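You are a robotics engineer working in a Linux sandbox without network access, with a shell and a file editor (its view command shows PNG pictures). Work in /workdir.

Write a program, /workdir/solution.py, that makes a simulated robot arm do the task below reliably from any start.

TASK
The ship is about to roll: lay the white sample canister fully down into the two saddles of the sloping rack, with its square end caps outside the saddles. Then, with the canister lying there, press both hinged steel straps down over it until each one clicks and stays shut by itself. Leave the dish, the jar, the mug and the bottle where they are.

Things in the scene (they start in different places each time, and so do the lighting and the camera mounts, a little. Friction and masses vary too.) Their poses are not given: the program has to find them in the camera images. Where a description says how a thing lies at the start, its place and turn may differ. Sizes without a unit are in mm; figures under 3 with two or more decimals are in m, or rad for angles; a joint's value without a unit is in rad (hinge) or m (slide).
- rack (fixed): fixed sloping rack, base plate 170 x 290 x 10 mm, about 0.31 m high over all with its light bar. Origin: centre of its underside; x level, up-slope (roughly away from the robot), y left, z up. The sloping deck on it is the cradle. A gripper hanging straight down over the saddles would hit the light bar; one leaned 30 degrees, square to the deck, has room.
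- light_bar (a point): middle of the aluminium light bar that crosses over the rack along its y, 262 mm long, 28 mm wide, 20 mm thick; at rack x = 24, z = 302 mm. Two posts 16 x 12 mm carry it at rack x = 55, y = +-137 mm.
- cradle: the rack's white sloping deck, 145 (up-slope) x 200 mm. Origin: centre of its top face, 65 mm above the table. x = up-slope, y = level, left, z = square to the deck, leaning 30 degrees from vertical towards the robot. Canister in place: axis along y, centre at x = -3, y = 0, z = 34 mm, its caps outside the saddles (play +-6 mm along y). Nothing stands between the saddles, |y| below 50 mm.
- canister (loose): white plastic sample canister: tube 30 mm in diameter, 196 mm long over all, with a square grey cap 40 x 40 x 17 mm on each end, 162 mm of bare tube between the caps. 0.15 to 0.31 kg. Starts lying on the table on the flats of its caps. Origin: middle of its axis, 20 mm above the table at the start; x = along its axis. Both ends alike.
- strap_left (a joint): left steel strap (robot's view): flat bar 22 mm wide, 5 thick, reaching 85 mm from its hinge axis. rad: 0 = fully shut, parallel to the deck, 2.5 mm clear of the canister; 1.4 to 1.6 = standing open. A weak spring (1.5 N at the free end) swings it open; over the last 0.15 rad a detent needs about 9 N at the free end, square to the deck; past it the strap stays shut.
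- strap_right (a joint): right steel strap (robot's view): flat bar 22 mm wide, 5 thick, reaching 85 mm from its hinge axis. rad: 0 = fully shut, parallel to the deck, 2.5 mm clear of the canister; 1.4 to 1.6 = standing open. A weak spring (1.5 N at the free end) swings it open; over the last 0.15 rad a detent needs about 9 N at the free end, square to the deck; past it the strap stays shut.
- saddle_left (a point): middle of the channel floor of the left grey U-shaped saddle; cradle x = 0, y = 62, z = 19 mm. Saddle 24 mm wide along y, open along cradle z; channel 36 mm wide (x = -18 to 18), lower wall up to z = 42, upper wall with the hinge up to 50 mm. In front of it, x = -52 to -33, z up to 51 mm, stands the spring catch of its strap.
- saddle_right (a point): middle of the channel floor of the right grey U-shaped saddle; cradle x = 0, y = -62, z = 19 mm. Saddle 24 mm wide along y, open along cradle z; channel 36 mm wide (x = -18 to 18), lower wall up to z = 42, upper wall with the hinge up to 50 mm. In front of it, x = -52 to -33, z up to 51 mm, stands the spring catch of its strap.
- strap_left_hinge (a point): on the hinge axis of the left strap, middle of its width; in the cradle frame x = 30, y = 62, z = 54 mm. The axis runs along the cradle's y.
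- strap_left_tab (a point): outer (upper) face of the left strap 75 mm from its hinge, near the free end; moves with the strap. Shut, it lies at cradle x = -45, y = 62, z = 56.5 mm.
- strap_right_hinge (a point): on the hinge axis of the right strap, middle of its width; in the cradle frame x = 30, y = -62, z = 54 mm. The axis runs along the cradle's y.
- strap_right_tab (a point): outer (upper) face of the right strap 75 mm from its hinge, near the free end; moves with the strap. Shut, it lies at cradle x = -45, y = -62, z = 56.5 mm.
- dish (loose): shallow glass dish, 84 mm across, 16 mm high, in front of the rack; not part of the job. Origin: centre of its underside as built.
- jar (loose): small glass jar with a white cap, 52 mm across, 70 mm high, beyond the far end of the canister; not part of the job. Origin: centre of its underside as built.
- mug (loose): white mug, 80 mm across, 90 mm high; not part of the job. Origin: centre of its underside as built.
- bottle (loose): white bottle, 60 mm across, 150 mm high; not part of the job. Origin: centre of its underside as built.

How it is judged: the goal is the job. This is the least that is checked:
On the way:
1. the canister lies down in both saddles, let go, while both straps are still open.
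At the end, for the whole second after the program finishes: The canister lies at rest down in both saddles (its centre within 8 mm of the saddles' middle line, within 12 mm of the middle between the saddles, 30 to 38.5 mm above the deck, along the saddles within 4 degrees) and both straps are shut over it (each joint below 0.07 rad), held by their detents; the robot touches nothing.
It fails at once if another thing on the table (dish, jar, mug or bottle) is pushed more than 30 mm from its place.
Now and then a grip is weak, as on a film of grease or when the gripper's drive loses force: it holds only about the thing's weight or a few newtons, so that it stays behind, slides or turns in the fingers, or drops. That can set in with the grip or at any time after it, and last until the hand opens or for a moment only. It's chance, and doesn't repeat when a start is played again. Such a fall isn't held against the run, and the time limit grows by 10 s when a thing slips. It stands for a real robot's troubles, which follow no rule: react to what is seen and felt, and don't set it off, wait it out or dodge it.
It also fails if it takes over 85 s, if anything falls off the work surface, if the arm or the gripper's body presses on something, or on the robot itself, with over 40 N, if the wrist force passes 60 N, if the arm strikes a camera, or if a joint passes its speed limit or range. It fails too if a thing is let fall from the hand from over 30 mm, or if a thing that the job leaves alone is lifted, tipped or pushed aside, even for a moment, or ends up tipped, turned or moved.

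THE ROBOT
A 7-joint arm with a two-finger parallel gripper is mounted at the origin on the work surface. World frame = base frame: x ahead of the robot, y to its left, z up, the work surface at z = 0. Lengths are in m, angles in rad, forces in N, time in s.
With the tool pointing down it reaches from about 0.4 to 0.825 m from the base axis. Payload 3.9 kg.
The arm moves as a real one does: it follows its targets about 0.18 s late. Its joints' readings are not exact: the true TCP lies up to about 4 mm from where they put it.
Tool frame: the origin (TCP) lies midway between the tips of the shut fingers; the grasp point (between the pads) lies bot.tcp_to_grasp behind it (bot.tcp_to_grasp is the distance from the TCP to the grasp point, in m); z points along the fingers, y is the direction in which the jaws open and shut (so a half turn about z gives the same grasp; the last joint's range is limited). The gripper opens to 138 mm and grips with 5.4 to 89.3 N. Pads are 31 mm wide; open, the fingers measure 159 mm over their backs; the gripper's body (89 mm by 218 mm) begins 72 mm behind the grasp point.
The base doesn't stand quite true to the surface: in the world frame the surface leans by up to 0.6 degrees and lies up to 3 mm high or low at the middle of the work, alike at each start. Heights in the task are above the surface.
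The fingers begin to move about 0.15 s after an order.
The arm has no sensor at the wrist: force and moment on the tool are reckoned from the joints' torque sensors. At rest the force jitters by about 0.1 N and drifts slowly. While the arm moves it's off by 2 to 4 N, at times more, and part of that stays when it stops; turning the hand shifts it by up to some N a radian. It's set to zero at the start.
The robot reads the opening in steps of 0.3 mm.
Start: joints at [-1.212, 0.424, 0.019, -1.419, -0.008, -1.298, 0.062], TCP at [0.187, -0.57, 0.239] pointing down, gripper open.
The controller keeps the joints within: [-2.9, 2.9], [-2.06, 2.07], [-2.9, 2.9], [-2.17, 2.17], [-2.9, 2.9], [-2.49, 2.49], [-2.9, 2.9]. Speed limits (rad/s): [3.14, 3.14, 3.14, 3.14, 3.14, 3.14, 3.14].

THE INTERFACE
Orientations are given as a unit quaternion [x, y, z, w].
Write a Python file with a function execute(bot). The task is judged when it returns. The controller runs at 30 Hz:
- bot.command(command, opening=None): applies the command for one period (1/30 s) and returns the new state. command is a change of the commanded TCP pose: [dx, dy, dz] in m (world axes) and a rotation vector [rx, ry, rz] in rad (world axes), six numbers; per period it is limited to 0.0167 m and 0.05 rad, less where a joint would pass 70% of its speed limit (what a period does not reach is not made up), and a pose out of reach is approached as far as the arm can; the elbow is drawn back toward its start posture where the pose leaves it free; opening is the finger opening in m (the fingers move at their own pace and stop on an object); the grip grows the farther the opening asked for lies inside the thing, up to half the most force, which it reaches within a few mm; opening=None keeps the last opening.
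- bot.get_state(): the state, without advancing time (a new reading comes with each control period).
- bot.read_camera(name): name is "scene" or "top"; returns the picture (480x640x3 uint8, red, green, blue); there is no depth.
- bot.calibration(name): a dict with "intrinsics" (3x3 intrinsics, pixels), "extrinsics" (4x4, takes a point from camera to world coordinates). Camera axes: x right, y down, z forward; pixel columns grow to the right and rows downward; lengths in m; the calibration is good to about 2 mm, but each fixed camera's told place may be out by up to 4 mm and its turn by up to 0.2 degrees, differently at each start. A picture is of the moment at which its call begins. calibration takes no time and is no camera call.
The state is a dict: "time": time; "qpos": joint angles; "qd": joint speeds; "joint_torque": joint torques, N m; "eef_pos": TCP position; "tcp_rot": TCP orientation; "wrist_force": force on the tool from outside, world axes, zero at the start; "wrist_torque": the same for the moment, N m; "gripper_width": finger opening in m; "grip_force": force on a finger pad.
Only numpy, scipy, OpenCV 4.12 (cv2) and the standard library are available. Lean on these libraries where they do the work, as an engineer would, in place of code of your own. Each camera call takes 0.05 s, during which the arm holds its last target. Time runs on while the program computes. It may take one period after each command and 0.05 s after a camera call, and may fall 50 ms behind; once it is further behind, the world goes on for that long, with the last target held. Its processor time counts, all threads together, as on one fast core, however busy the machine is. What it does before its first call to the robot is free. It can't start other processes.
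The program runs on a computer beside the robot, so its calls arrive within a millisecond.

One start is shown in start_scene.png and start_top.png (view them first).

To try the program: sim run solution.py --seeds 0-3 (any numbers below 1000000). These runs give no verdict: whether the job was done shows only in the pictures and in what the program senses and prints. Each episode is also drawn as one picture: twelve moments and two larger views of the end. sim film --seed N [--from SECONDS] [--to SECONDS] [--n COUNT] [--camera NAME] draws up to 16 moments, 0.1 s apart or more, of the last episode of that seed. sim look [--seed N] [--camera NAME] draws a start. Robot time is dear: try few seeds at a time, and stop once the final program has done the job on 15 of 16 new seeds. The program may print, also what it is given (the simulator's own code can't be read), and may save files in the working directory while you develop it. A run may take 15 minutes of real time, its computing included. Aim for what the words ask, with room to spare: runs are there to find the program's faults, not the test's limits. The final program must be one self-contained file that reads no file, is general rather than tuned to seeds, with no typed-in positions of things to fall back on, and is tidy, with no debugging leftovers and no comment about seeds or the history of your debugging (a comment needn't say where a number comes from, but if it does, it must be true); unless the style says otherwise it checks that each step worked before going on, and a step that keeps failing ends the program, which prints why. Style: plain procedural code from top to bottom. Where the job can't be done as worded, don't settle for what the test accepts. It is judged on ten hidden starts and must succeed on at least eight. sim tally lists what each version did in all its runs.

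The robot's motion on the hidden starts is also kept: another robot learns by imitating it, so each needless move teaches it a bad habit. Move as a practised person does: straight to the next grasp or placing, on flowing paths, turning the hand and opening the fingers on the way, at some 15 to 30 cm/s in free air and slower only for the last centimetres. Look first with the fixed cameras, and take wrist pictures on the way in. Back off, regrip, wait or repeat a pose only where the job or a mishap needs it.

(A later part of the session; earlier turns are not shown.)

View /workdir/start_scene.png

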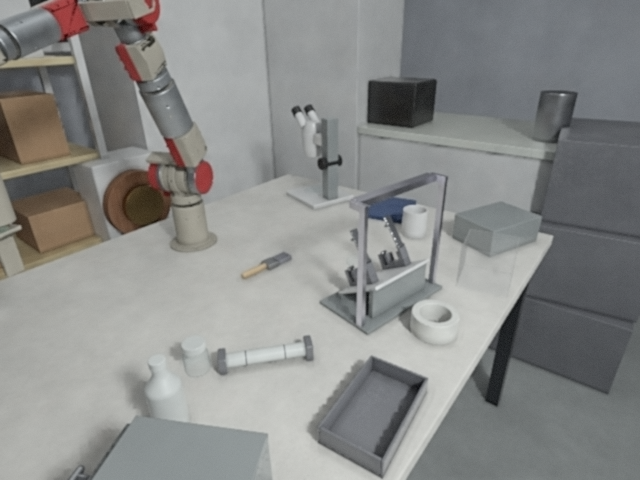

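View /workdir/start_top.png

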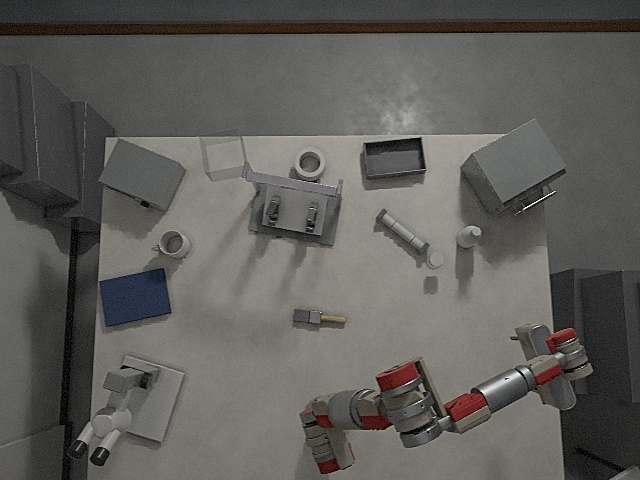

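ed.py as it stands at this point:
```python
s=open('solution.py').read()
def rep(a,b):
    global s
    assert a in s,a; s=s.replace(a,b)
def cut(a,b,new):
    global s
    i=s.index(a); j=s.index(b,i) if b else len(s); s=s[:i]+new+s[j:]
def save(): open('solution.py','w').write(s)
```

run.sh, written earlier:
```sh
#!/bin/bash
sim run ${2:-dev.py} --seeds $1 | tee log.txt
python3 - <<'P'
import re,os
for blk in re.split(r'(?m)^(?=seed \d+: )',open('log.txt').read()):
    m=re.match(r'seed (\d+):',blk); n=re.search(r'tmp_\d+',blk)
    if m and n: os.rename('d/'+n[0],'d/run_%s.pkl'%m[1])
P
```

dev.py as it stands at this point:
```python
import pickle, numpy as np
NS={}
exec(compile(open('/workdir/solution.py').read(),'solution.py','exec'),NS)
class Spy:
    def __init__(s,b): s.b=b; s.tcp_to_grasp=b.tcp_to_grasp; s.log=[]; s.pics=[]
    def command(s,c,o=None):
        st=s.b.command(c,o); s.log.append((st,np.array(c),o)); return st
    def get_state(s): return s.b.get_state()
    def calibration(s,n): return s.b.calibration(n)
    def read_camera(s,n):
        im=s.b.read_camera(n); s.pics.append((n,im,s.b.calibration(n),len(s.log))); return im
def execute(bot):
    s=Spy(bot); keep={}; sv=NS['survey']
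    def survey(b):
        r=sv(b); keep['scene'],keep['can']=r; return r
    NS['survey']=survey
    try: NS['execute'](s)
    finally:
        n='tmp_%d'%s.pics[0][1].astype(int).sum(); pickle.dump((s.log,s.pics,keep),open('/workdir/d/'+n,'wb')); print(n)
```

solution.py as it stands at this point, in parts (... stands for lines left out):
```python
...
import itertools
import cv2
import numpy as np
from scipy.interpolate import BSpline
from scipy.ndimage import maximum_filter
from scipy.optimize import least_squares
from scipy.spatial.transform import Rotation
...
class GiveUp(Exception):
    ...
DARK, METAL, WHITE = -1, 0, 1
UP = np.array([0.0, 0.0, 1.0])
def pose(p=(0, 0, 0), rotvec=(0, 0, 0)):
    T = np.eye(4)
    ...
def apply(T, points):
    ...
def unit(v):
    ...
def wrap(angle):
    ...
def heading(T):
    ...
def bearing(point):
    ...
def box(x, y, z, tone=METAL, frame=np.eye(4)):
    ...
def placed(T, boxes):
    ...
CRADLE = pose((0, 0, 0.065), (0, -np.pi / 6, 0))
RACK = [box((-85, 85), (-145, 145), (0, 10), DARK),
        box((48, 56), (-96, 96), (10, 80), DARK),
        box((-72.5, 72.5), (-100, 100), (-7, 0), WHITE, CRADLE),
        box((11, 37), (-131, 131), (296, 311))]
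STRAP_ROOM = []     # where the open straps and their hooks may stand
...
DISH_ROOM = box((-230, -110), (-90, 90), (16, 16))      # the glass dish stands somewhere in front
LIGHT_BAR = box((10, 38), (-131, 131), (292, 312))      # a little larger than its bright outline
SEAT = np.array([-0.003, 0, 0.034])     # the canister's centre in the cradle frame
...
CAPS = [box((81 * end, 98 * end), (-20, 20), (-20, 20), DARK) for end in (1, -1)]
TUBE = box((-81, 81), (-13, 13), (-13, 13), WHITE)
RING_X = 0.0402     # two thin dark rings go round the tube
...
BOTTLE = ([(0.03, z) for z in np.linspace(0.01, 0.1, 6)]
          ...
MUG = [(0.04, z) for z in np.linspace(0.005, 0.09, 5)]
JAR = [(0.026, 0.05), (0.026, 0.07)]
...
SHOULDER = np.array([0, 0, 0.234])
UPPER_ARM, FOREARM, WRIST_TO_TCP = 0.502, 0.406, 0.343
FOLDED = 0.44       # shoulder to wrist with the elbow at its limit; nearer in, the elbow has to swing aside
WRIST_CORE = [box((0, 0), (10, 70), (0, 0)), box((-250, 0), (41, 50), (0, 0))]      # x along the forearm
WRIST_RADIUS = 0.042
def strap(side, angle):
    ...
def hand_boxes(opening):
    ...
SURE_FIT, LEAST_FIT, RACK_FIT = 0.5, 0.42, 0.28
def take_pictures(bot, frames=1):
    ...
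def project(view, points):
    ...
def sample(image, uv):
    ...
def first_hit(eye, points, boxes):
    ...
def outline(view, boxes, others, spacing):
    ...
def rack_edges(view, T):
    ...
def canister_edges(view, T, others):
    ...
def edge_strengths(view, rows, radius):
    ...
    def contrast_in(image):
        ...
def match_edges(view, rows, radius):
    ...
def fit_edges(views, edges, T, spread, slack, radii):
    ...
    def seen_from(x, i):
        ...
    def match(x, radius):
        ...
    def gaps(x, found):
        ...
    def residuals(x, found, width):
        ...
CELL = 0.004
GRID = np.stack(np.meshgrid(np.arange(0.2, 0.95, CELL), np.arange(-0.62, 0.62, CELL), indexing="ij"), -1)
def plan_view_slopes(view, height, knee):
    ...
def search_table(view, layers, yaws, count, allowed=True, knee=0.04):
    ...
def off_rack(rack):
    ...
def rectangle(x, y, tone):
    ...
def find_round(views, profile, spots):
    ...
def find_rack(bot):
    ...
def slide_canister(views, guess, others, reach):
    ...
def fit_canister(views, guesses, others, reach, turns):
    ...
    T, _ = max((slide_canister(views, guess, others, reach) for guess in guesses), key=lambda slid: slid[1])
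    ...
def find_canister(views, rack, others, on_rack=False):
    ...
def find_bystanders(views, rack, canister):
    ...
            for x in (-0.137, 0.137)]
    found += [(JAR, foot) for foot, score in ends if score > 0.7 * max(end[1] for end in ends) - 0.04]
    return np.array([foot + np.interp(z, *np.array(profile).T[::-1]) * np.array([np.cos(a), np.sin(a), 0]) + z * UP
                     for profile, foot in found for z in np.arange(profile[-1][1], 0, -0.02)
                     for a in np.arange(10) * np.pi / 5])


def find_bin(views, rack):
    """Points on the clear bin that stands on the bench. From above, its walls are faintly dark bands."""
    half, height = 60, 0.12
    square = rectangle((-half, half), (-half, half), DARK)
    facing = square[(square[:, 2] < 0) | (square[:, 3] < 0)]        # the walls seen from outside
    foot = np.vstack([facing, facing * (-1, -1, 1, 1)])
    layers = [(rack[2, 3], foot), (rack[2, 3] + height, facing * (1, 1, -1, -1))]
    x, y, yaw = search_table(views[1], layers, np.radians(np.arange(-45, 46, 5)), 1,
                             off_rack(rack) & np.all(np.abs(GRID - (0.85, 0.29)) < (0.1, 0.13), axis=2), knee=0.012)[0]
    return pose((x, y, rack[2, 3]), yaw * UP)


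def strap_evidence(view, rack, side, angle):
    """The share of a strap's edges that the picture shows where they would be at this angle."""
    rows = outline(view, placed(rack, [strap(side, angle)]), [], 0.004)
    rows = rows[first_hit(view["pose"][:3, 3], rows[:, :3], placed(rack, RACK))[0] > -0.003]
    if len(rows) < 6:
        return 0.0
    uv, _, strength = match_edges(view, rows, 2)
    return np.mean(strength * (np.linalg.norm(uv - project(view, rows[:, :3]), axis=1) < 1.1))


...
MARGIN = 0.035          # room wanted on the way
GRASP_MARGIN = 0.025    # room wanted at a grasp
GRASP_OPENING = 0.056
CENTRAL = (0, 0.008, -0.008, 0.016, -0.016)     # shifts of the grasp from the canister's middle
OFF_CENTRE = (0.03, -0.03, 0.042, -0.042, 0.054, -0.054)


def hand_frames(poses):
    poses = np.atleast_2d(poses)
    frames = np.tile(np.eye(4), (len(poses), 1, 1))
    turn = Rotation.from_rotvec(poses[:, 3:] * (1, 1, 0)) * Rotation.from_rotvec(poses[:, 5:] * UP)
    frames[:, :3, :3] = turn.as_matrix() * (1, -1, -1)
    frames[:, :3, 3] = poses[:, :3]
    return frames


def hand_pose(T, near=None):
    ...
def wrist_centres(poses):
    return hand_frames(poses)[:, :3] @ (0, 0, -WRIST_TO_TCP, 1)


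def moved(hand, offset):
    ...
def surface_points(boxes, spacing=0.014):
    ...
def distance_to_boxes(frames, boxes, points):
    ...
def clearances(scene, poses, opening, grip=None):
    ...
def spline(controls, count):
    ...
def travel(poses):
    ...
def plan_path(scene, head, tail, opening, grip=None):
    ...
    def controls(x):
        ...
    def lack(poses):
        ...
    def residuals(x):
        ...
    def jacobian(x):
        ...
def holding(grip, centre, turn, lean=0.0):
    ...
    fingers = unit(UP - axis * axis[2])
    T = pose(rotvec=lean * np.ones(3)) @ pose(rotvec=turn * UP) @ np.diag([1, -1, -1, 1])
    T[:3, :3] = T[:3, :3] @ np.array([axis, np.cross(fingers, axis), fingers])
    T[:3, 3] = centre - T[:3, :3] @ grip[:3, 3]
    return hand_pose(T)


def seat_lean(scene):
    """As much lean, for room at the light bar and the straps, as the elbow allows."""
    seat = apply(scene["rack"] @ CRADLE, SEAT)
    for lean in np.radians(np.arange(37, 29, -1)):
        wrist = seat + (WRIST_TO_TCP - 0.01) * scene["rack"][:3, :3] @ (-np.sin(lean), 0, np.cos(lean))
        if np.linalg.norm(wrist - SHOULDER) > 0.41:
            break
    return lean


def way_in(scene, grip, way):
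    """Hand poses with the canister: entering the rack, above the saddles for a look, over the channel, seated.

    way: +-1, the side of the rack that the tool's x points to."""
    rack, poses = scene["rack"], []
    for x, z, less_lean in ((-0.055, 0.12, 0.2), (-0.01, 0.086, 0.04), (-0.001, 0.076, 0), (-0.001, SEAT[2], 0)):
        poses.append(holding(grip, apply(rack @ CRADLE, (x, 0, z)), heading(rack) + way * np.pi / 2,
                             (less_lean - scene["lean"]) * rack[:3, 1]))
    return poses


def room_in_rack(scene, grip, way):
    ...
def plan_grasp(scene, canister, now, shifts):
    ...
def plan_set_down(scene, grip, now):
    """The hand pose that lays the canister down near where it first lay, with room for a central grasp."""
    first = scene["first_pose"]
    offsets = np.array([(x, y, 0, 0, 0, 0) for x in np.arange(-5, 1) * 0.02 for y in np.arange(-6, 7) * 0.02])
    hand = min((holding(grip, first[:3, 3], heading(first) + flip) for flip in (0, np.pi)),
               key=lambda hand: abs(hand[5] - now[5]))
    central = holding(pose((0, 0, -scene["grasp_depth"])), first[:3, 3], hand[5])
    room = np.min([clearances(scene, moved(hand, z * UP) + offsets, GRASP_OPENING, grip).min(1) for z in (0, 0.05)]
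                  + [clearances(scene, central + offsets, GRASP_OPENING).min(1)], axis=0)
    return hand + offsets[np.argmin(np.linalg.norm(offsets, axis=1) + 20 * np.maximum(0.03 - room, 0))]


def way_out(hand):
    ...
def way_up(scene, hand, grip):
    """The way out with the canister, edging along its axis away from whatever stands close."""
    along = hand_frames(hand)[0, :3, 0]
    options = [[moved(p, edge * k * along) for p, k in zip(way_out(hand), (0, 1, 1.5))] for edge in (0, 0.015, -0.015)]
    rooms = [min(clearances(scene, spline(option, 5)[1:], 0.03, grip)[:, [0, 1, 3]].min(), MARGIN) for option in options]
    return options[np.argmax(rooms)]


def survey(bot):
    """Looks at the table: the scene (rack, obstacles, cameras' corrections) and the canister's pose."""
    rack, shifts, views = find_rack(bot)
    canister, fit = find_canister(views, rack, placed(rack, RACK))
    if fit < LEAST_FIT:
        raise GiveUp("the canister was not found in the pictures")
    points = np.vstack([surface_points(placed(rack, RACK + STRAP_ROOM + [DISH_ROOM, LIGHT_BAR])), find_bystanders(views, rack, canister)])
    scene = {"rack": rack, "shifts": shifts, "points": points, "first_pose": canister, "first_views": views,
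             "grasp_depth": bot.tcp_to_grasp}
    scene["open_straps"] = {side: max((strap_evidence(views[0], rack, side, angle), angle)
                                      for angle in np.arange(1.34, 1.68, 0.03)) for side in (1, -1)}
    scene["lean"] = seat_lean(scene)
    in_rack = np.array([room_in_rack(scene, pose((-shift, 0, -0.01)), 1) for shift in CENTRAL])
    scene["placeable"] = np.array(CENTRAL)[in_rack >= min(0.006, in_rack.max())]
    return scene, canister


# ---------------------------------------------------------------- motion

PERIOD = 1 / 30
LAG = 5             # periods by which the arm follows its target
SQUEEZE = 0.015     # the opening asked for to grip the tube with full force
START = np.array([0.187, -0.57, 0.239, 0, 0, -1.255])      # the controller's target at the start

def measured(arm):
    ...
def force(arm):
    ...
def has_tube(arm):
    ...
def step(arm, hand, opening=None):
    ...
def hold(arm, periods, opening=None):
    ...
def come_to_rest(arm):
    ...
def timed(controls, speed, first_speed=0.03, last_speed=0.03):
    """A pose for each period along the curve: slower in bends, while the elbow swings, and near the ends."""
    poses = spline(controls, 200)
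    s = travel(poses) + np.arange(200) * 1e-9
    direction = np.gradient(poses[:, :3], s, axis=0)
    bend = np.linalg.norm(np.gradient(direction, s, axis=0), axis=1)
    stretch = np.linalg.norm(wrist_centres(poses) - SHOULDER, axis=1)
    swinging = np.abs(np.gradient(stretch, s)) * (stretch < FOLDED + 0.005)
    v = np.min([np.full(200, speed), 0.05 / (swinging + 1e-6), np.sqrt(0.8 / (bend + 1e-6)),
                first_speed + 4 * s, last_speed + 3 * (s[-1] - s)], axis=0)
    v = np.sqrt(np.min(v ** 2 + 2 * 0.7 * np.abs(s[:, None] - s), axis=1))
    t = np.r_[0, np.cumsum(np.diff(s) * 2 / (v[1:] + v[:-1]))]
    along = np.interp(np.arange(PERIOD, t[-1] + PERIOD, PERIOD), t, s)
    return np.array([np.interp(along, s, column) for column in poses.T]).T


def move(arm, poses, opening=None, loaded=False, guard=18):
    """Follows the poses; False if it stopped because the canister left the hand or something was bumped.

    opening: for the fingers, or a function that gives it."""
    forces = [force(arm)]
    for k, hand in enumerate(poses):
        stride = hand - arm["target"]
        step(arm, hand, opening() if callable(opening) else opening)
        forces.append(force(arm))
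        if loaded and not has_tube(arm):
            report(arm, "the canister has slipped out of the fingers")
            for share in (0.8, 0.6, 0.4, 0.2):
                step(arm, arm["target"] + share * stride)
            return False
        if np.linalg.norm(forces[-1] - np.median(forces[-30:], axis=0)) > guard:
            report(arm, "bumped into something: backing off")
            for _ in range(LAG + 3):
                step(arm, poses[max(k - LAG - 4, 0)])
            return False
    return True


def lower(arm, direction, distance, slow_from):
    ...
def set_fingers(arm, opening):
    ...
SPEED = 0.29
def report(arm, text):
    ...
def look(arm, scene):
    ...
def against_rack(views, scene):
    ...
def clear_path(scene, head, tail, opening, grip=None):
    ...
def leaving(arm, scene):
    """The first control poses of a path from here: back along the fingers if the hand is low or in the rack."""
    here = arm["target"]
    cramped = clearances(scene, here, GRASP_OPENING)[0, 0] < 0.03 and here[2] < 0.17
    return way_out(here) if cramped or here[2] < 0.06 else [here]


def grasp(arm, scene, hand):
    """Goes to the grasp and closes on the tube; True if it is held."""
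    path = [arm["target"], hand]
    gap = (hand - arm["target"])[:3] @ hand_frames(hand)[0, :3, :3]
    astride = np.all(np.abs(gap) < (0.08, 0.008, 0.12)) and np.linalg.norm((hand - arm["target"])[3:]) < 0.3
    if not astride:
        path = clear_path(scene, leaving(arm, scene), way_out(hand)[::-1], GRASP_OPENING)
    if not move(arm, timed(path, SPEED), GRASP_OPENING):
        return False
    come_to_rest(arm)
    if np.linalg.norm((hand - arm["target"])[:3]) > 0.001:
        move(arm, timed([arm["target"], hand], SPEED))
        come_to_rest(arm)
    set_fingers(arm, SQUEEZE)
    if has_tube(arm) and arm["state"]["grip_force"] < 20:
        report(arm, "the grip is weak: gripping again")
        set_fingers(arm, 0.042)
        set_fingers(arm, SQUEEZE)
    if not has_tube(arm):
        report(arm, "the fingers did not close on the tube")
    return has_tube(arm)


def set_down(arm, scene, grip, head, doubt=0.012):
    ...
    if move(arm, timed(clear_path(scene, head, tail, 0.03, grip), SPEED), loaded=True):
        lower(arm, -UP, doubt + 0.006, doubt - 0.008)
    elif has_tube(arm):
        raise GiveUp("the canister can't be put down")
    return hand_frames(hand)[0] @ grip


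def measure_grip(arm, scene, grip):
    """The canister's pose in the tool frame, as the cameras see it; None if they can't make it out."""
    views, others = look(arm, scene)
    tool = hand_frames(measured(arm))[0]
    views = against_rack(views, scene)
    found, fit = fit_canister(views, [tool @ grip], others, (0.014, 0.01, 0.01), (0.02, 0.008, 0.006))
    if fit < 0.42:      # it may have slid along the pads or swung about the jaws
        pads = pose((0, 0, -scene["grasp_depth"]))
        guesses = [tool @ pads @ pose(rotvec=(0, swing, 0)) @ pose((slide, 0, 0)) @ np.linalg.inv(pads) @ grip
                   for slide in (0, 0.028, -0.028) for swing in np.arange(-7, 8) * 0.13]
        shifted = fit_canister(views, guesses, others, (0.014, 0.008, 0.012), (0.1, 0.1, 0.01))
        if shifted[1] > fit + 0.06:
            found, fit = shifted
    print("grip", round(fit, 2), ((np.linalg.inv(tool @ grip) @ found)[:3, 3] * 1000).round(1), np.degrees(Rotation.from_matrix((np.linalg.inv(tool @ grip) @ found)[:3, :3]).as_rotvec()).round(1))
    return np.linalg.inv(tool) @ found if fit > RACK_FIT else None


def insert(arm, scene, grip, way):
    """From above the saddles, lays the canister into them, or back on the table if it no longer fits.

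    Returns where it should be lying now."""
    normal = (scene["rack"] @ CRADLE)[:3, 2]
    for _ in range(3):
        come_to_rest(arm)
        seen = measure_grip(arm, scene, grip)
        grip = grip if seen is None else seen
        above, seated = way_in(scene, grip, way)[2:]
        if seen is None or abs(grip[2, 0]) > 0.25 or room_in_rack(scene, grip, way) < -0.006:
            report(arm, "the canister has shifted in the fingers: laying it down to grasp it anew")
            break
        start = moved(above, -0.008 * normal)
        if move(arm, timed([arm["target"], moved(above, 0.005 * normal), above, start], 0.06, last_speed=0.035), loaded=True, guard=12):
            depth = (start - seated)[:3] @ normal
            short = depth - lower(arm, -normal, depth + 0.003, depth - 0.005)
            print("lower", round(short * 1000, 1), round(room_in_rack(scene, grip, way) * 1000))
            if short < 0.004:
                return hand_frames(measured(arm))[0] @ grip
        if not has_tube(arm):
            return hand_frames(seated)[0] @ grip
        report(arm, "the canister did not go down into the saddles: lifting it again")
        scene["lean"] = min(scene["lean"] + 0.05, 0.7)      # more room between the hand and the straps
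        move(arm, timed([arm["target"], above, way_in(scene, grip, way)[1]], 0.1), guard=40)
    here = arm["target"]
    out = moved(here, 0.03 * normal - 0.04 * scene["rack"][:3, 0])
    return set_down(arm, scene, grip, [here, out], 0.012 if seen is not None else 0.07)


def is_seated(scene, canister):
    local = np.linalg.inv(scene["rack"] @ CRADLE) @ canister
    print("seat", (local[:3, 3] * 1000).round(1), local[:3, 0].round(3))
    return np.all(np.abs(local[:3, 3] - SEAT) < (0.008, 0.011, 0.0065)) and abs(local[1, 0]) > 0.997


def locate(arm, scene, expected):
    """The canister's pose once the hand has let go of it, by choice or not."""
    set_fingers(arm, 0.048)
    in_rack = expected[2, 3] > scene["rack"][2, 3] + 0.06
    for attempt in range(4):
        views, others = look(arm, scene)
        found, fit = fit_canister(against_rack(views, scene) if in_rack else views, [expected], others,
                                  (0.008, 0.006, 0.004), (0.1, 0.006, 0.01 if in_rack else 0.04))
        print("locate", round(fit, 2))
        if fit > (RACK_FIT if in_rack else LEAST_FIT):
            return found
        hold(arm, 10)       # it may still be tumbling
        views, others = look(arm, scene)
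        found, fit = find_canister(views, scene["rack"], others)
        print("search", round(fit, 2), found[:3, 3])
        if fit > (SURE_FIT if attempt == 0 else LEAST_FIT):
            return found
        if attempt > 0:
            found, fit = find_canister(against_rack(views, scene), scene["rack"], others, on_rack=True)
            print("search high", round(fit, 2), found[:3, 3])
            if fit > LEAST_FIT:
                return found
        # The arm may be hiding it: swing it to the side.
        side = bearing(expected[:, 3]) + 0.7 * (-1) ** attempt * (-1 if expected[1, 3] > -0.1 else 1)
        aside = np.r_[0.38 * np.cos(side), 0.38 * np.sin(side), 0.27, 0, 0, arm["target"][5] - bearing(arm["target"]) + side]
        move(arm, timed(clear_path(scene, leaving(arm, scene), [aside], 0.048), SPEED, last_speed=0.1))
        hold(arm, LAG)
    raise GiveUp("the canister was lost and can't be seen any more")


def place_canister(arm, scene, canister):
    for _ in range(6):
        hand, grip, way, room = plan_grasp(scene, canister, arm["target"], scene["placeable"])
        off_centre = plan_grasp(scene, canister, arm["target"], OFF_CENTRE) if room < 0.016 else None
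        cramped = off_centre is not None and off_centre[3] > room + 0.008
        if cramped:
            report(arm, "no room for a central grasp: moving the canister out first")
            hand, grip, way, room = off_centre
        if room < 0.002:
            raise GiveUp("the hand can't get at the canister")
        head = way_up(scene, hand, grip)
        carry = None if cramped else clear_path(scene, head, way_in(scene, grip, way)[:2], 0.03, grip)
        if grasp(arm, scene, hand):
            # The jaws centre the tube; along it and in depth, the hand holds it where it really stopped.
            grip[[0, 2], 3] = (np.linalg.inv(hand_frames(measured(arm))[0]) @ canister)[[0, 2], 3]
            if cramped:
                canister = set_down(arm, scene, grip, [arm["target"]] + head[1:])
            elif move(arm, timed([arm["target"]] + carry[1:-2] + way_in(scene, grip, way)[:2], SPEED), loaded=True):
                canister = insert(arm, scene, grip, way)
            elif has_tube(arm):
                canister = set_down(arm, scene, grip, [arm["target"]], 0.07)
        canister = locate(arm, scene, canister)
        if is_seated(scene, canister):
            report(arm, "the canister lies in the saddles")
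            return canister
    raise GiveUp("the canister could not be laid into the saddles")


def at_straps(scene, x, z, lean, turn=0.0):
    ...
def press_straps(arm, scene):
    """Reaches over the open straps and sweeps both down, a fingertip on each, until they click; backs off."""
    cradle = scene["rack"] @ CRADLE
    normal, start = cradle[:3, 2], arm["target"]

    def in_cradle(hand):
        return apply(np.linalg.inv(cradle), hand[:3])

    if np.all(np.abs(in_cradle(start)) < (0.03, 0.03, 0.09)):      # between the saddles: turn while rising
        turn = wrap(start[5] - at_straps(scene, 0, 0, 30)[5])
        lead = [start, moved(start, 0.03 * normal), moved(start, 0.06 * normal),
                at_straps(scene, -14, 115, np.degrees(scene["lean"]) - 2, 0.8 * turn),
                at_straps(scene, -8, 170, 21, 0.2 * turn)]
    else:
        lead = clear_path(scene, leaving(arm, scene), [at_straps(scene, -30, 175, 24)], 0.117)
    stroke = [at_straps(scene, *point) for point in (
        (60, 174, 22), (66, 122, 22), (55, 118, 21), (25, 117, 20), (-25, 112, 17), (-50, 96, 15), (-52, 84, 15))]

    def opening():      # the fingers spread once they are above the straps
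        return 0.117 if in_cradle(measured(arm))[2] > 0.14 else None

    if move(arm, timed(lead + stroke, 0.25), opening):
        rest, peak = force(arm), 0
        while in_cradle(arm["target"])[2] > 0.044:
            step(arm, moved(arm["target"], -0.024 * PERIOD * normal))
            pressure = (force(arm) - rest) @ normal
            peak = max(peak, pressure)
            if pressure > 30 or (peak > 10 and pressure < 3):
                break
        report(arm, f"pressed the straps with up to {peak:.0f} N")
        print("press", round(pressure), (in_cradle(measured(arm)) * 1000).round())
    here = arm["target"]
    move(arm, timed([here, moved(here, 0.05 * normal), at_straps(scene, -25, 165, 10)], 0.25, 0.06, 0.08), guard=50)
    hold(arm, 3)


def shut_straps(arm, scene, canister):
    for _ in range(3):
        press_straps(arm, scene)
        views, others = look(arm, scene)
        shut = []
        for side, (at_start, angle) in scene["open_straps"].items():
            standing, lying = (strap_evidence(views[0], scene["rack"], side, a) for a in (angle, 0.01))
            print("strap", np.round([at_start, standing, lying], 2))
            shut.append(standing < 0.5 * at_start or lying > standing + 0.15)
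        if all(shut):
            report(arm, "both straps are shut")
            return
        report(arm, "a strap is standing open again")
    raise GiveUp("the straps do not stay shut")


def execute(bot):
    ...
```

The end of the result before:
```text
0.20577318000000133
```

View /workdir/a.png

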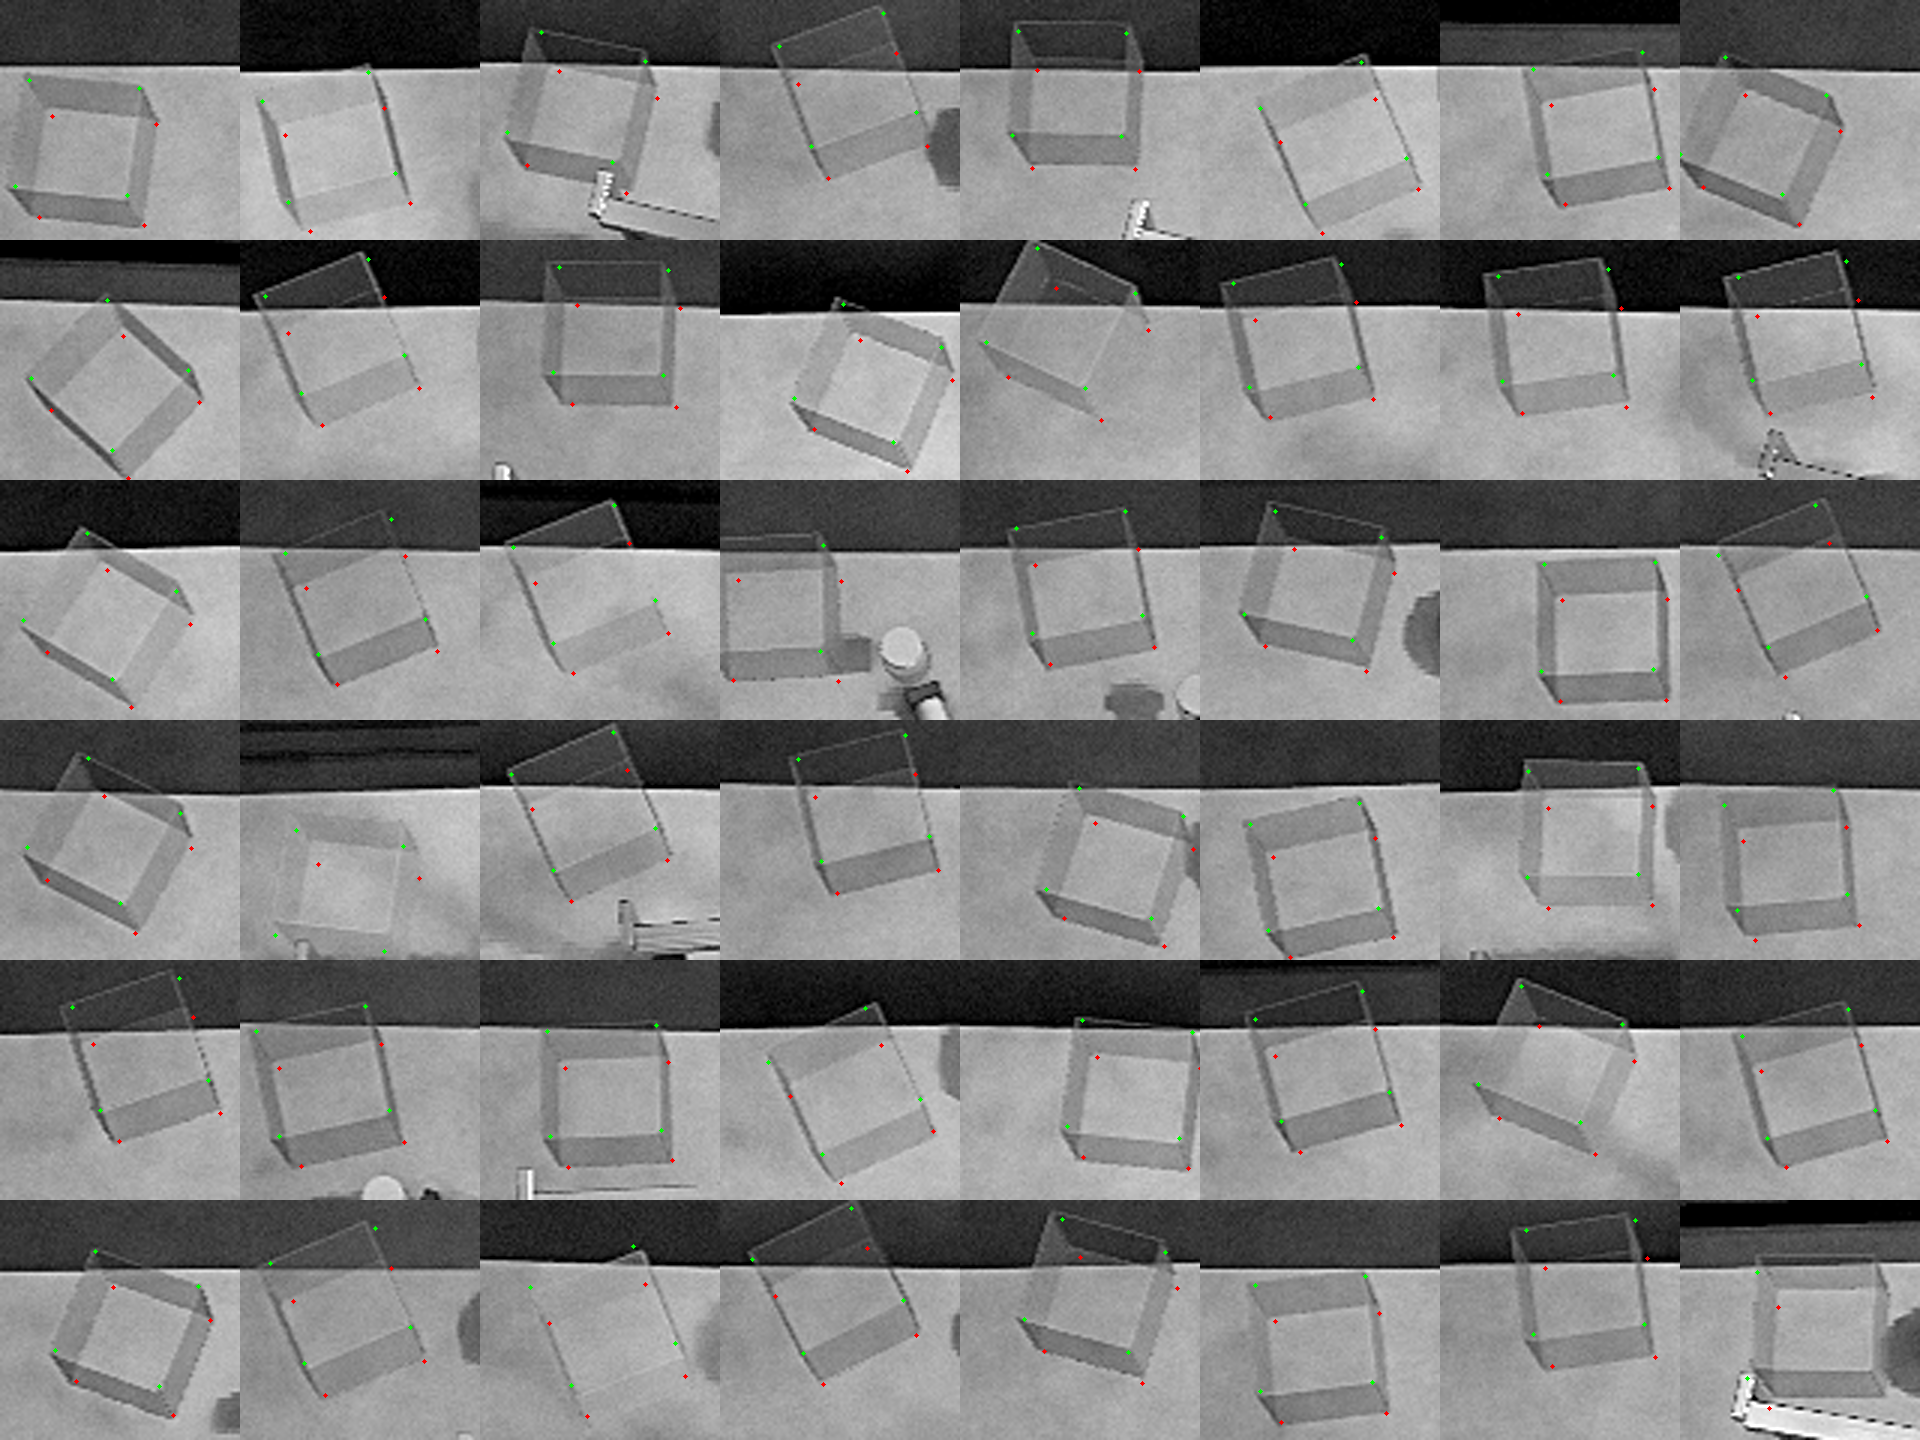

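```bash
cd /workdir; python3 - <<'E'
from ed import *
cut("def find_bin","def strap_evidence",'''def find_bin(views, rack):
    """Points on the clear bin at the far left of the bench. From above, its walls are faintly dark bands."""
    square = rectangle((-62, 62), (-62, 62), DARK)
    outer = square[(square[:, 2] < 0) | (square[:, 3] < 0)]         # the two walls seen from outside
    table = rack[2, 3]
    layers = [(table, np.vstack([outer, outer * (-1, -1, 1, 1)])), (table + 0.12, outer * (1, 1, -1, -1))]
    far_left = np.all((GRID > (0.75, 0.16)) & (GRID < (0.95, 0.45)), axis=2)
    x, y, yaw = search_table(views[1], layers, np.radians(np.arange(-45, 46, 6)), 1, far_left, knee=0.012)[0]
    return surface_points(placed(pose((x, y, table), yaw * UP), [box((-66, 66), (-66, 66), (0, 122))]), 0.02)


''')
cut("def survey","# ---------------------------------------------------------------- motion",'''def survey(bot):
    """Looks at the table: the scene (rack, obstacles, camera corrections) and the canister's pose."""
    rack, shifts, views = find_rack(bot)
    canister, fit = find_canister(views, rack, placed(rack, RACK))
    if fit < LEAST_FIT:
        raise GiveUp("the canister was not found in the pictures")
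    points = [surface_points(placed(rack, RACK + STRAP_ROOM + [LIGHT_BAR])), find_bystanders(views, rack, canister)]
    if canister[0, 3] > 0.55 and canister[1, 3] > 0:        # else the hand comes nowhere near the bin
        points.append(find_bin(views, rack))
    scene = {"rack": rack, "shifts": shifts, "points": np.vstack(points), "lean": seat_lean(rack),
             "first_pose": canister, "first_views": views, "grasp_depth": bot.tcp_to_grasp}
    scene["open_straps"] = {side: max((strap_evidence(views[0], rack, side, angle), angle)
                                      for angle in np.arange(1.34, 1.68, 0.03)) for side in (1, -1)}
    in_rack = np.array([room_in_rack(scene, pose((-shift, 0, -bot.tcp_to_grasp)), 1) for shift in CENTRAL])
    scene["placeable"] = np.array(CENTRAL)[in_rack >= min(0.006, in_rack.max())]
    return scene, canister


''')
cut("def seat_lean","def way_in",'''def seat_lean(rack):
    """As much lean, for room at the light bar and the straps, as the elbow allows."""
    seat = apply(rack @ CRADLE, SEAT)
    for degrees in range(37, 27, -1):
        lean = np.radians(degrees)
        wrist = seat + (WRIST_TO_TCP - 0.01) * rack[:3, :3] @ (-np.sin(lean), 0, np.cos(lean))
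        if np.linalg.norm(wrist - SHOULDER) > (0.41 if degrees > 30 else 0.36):
            break
    return lean


''')
rep('''    first = scene["first_pose"]
''','''    first = scene["first_pose"]
    scene = dict(scene, points=np.vstack([scene["points"], surface_points(placed(scene["rack"], [DISH_ROOM]))]))
''')
rep("0.05 / (swinging","0.04 / (swinging")
cut("def move(arm","def lower",'''def move(arm, poses, opening=None, loaded=False, guard=16):
    """Follows the poses; False if it stopped because the canister left the hand or something was bumped.

    opening: for the fingers, or a function that gives it."""
    loads = []
    for k, hand in enumerate(poses):
        stride = hand - arm["target"]
        step(arm, hand, opening() if callable(opening) else opening)
        loads.append(np.r_[force(arm), arm["state"]["wrist_torque"]])
        if loaded and not has_tube(arm):
            report(arm, "the canister has slipped out of the fingers")
            for share in (0.8, 0.6, 0.4, 0.2):
                step(arm, arm["target"] + share * stride)
            return False
        jolt = loads[-1] - np.median(loads[-30:], axis=0)
        if np.linalg.norm(jolt[:3]) > guard:
            report(arm, "bumped into something: backing off")
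            arm["bump"] = (hand_frames(measured(arm))[0], jolt)
            s = travel(poses)
            behind = poses[np.searchsorted(s, s[max(k - LAG, 0)] - 0.02)]
            for _ in range(LAG + 6):
                step(arm, behind)
            return False
    return True


''')
cut("def grasp(arm","def measure_grip",'''def note_bump(arm, scene):
    """If the hand's body came down on something, adds that to the obstacles; the moment tells which end."""
    tool, jolt = arm.pop("bump")
    lever = -(jolt[3:] @ tool[:3, 0]) / np.linalg.norm(jolt[:3])
    if abs(lever) > 0.04:
        under = box((-27, 27), np.sign(lever) * np.array([80, 120]), (-95, -95))
        scene["points"] = np.vstack([scene["points"], surface_points(placed(tool, [under]))])


def grasp(arm, scene, hand):
    """Goes to the grasp and closes on the tube; True if it is held."""
    path = [arm["target"], hand]
    gap = (hand - arm["target"])[:3] @ hand_frames(hand)[0, :3, :3]
    astride = np.all(np.abs(gap) < (0.08, 0.008, 0.12)) and np.linalg.norm((hand - arm["target"])[3:]) < 0.1
    if not astride:
        path = clear_path(scene, leaving(arm, scene), way_out(hand)[::-1], GRASP_OPENING)
    if not move(arm, timed(path, SPEED), GRASP_OPENING):
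        note_bump(arm, scene)
        return False
    come_to_rest(arm)
    if np.linalg.norm((hand - arm["target"])[:3]) > 0.001:
        move(arm, timed([arm["target"], hand], SPEED))
        come_to_rest(arm)
    set_fingers(arm, SQUEEZE)
    if has_tube(arm) and arm["state"]["grip_force"] < 20:
        report(arm, "the grip is weak: gripping again")
        set_fingers(arm, 0.042)
        set_fingers(arm, SQUEEZE)
    if not has_tube(arm):
        report(arm, "the fingers did not close on the tube")
    return has_tube(arm)


def set_down(arm, scene, grip, head, sure=True):
    """Lays the held canister on the table where it is easy to grasp; returns where it should be lying.

    If it is not sure how the canister hangs in the fingers, the hand feels its way down from higher up."""
    hand = plan_set_down(scene, grip, arm["target"])
    doubt = 0.012 if sure else 0.07
    tail = [moved(hand, (height + doubt) * UP) for height in (0.09, 0.045, 0)]
    if move(arm, timed(clear_path(scene, head, tail, 0.03, grip), SPEED), loaded=True):
        lower(arm, -UP, doubt + 0.006, doubt - 0.008)
    elif has_tube(arm):
        raise GiveUp("the canister can't be put down")
    return hand_frames(hand)[0] @ grip


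''')
cut('    print("grip"',"    return np.linalg.inv(tool) @ found",'''    shift = 1000 * (np.linalg.inv(tool @ grip) @ found)[:3, 3]
    report(arm, f"the held canister is seen {np.linalg.norm(shift):.0f} mm from where expected (fit {fit:.2f})")
''')
cut('            short = depth',"                return hand_frames(measured",'''            if lower(arm, -normal, depth + 0.003, depth - 0.005) > depth - 0.004:
''')
rep("[here, out], 0.012 if seen is not None else 0.07)","[here, out], sure=seen is not None)")
rep('''    print("seat", (local[:3, 3] * 1000).round(1), local[:3, 0].round(3))
''','')
rep('''        print("locate", round(fit, 2))
''','')
rep('''        print("search", round(fit, 2), found[:3, 3])
''','')
rep('''            print("search high", round(fit, 2), found[:3, 3])
''','')
rep('''                canister = set_down(arm, scene, grip, [arm["target"]], 0.07)
''','''                seen = measure_grip(arm, scene, grip)
                head = [arm["target"], moved(arm["target"], 0.05 * UP - 0.03 * scene["rack"][:3, 0])]
                canister = set_down(arm, scene, grip if seen is None else seen, head, sure=seen is not None)
''')
rep('''            report(arm, "the canister lies in the saddles")
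            return canister
''','''            report(arm, "the canister lies in the saddles")
            return
''')
rep('''until they click; backs off."""''','''until they click.

    Backs off, and returns the greatest force of the press."""''')
rep('''    if move(arm, timed(lead + stroke, 0.25), opening):
        rest, peak = force(arm), 0
''','''    peak = 0
    if move(arm, timed(lead + stroke, 0.25), opening, guard=18):
        rest = force(arm)
''')
rep('''        print("press", round(pressure), (in_cradle(measured(arm)) * 1000).round())
''','')
rep('''    hold(arm, 3)

''','''    hold(arm, 3)
    return peak

''')
cut("def shut_straps",None,'''def shut_straps(arm, scene):
    """Presses until two detents have been felt and the scene camera sees neither strap standing."""
    for _ in range(3):
        peak = press_straps(arm, scene)
        view = look(arm, scene)[0][0]
        standing = False
        for side, (at_first, angle) in scene["open_straps"].items():
            up, down = (strap_evidence(view, scene["rack"], side, a) for a in (angle, 0.01))
            standing |= up > 0.6 * at_first and up > down - 0.15
        if peak > 15 and not standing:
            report(arm, "both straps are shut")
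            return
        report(arm, "a strap has not clicked shut")
    raise GiveUp("the straps do not stay shut")


def execute(bot):
    arm = {"bot": bot, "state": bot.get_state(), "target": START}
    try:
        scene, canister = survey(bot)
        place_canister(arm, scene, canister)
        shut_straps(arm, scene)
    except GiveUp as reason:
        report(arm, f"giving up: {reason}")
''')
save()
E
mk(){ python3 - "$1" "$2" <<'E'
import sys
s=open('dev.py').read()
s=s.replace("def execute(bot):",sys.argv[2]+"\ndef execute(bot):",1); open(sys.argv[1],'w').write(s)
E
}
mk f_stay.py "
_c=Spy.command; G={'t':None}
def command(s,c,o=None):
    st=s.log[-1][0] if s.log else None
    if st and G['t'] is None and st['grip_force']>30 and np.linalg.norm(c[:3])>0: G['t']=0; o=.033
    if G['t']==0 and st['eef_pos'][2]>.035: G['t']=1; o=.015
    return _c(s,c,o)
Spy.command=command"
mk f_drop.py "
_c=Spy.command; G={'t':0}
def command(s,c,o=None):
    st=s.log[-1][0] if s.log else None
    if st and (st['grip_force']>30 or G['t']>40): G['t']+=1
    if G['t']==45: o=.034
    if G['t']==52: o=.015
    return _c(s,c,o)
Spy.command=command"
mk f_swing.py "
_g=NS['grasp']; G={'n':0}
def grasp(arm,scene,hand):
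    if G['n']==0:
        P=NS['pose']; hand=NS['hand_pose'](NS['hand_frames'](hand)[0]@P((0,0,-.014))@P(rotvec=(0,.4,0))@P((0,0,.0115)))
    G['n']+=1
    return _g(arm,scene,hand)
NS['grasp']=grasp"
mk f_nobin.py "NS['find_bin']=lambda v,r: np.zeros((0,3))"
./run.sh 101 | grep -v drawn; ./run.sh 101 f_nobin.py| grep -v drawn;  ./run.sh 5 f_stay.py; ./run.sh 5 f_drop.py; ./run.sh 8 f_swing.py
```

```text
seed 101: ran (22.39 s, 1.62 s of it while the program computed)
  peaks (forces smoothed over 0.04 s; joint_speed as a share of its limit): {'wrist_N': 22.81, 'joint_speed': 0.37}
  printed:
     11.6 s  the held canister is seen 2 mm from where expected (fit 0.69)
     13.8 s  the canister lies in the saddles
     19.4 s  pressed the straps with up to 22 N
     21.1 s  both straps are shut
    tmp_127798949
1 run
seed 101: ran (26.65 s, 1.78 s of it while the program computed)
  peaks (forces smoothed over 0.04 s; joint_speed as a share of its limit): {'wrist_N': 23.23, 'joint_speed': 0.56}
  printed:
      6.3 s  bumped into something: backing off
     15.8 s  the held canister is seen 4 mm from where expected (fit 0.65)
     18.0 s  the canister lies in the saddles
     23.7 s  pressed the straps with up to 23 N
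     25.4 s  both straps are shut
    tmp_127798949
1 run
seed 5: ran (22.97 s, 1.77 s of it while the program computed)
  peaks (forces smoothed over 0.04 s; joint_speed as a share of its limit): {'wrist_N': 21.55, 'joint_speed': 0.26}
  printed:
      7.6 s  the canister has slipped out of the fingers
     14.1 s  the held canister is seen 3 mm from where expected (fit 0.72)
     16.3 s  the canister lies in the saddles
     20.6 s  pressed the straps with up to 23 N
     21.7 s  both straps are shut
    tmp_117096833
seed 5 drawn, picture: /workdir/pics/film_83_5.png
1 run
seed 5: ran (24.34 s, 2.24 s of it while the program computed)
  peaks (forces smoothed over 0.04 s; joint_speed as a share of its limit): {'wrist_N': 21.55, 'joint_speed': 0.27}
  printed:
      8.7 s  the canister has slipped out of the fingers
     15.4 s  the held canister is seen 5 mm from where expected (fit 0.70)
     17.7 s  the canister lies in the saddles
     22.0 s  pressed the straps with up to 21 N
     23.0 s  both straps are shut
    tmp_117096833
seed 5 drawn, picture: /workdir/pics/film_84_5.png
1 run
seed 8: ran (29.52 s, 1.96 s of it while the program computed)
  peaks (forces smoothed over 0.04 s; joint_speed as a share of its limit): {'wrist_N': 22.2, 'joint_speed': 0.39}
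  printed:
      9.5 s  the held canister is seen 3 mm from where expected (fit 0.53)
      9.5 s  the canister has shifted in the fingers: laying it down to grasp it anew
     20.6 s  the held canister is seen 3 mm from where expected (fit 0.62)
     23.0 s  the canister lies in the saddles
     27.2 s  pressed the straps with up to 23 N
     28.2 s  both straps are shut
    tmp_126230307
seed 8 drawn, picture: /workdir/pics/film_85_8.png
1 run
```

```bash
cd /workdir; sim film --seed 8 --from 5 --to 18 --n 16;  sim film --seed 5 --from 7.5 --to 14 --n 12; cp $(ls -t pics/part*_8.png | head -1) a.png; cp $(ls -t pics/part*_5.png | head -1) b.png; sim tally
```

View /workdir/a.png

View /workdir/b.png

```text
picture: /workdir/pics/part_2_8.png
picture: /workdir/pics/part_3_5.png
version 1, cap.py: 2 runs, on seeds 0-1; peak wrist force 1 N, highest fall 0 mm, largest shift of a thing to be left alone 0 mm
version 2, cap.py: 10 runs, on seeds 2-11; peak wrist force 1 N, highest fall 0 mm, largest shift of a thing to be left alone 0 mm
version 3, kin.py: 1 runs, on seeds 1; peak wrist force 48 N, highest fall 0 mm, largest shift of a thing to be left alone 0 mm
version 4, kin.py: 1 runs, on seeds 0; peak wrist force 2 N, highest fall 0 mm, largest shift of a thing to be left alone 0 mm
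version 5, kin.py: 1 runs, on seeds 0; peak wrist force 2 N, highest fall 0 mm, largest shift of a thing to be left alone 0 mm
version 6, cap.py: 48 runs, on seeds 0-47; peak wrist force 1 N, highest fall 0 mm, largest shift of a thing to be left alone 0 mm
version 7, dev.py: 18 runs, on seeds 2-3,5-6,17,42,45,100-107; peak wrist force 41 N, highest fall 0 mm, largest shift of a thing to be left alone 9 mm
version 8, f_nobin.py: 1 runs, on seeds 101; peak wrist force 23 N, highest fall 0 mm, largest shift of a thing to be left alone 2 mm
version 9, f_stay.py: 1 runs, on seeds 5; peak wrist force 22 N, highest fall 0 mm, largest shift of a thing to be left alone 0 mm
version 10, f_drop.py: 1 runs, on seeds 5; peak wrist force 22 N, highest fall 73 mm, largest shift of a thing to be left alone 0 mm
version 11, f_swing.py: 1 runs, on seeds 8; peak wrist force 22 N, highest fall 0 mm, largest shift of a thing to be left alone 60 mm
The program as it stands hasn't run.
```

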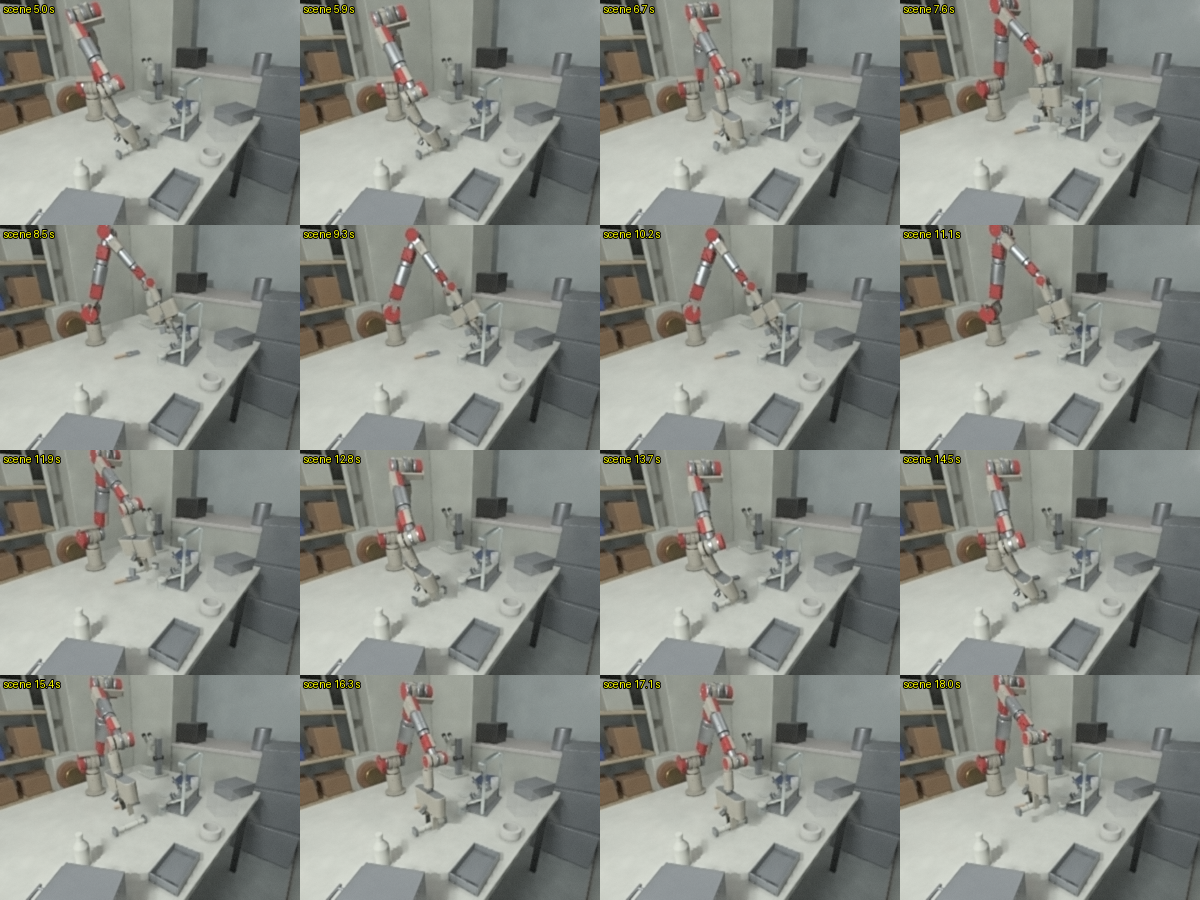

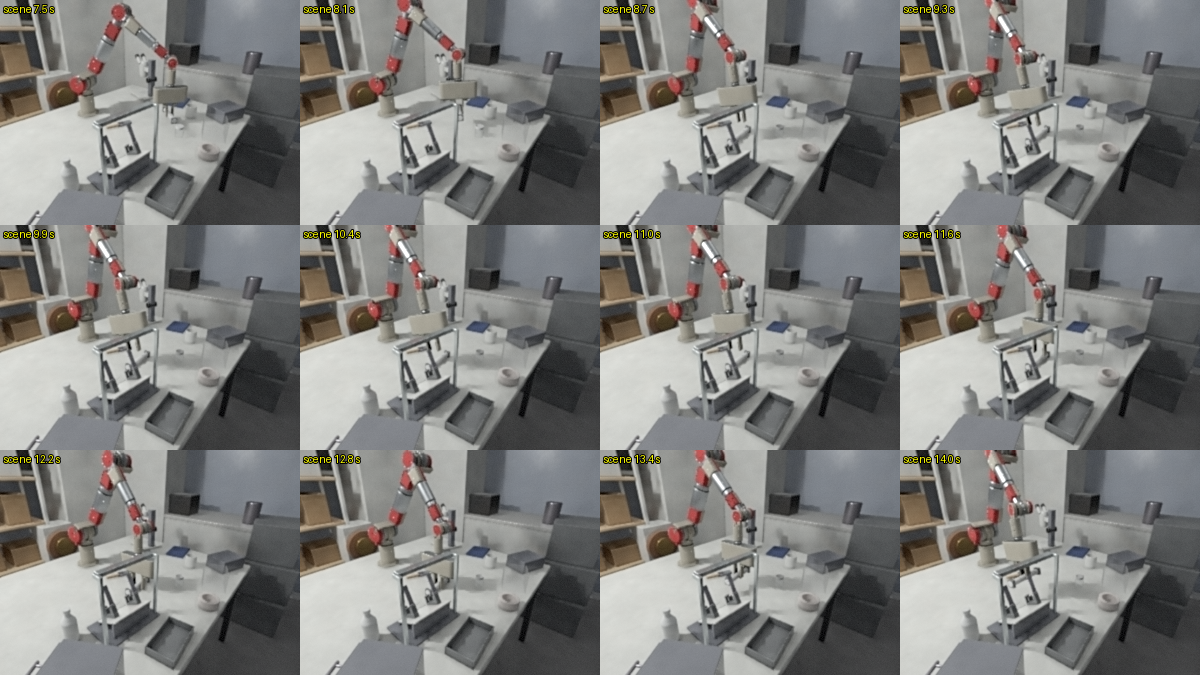

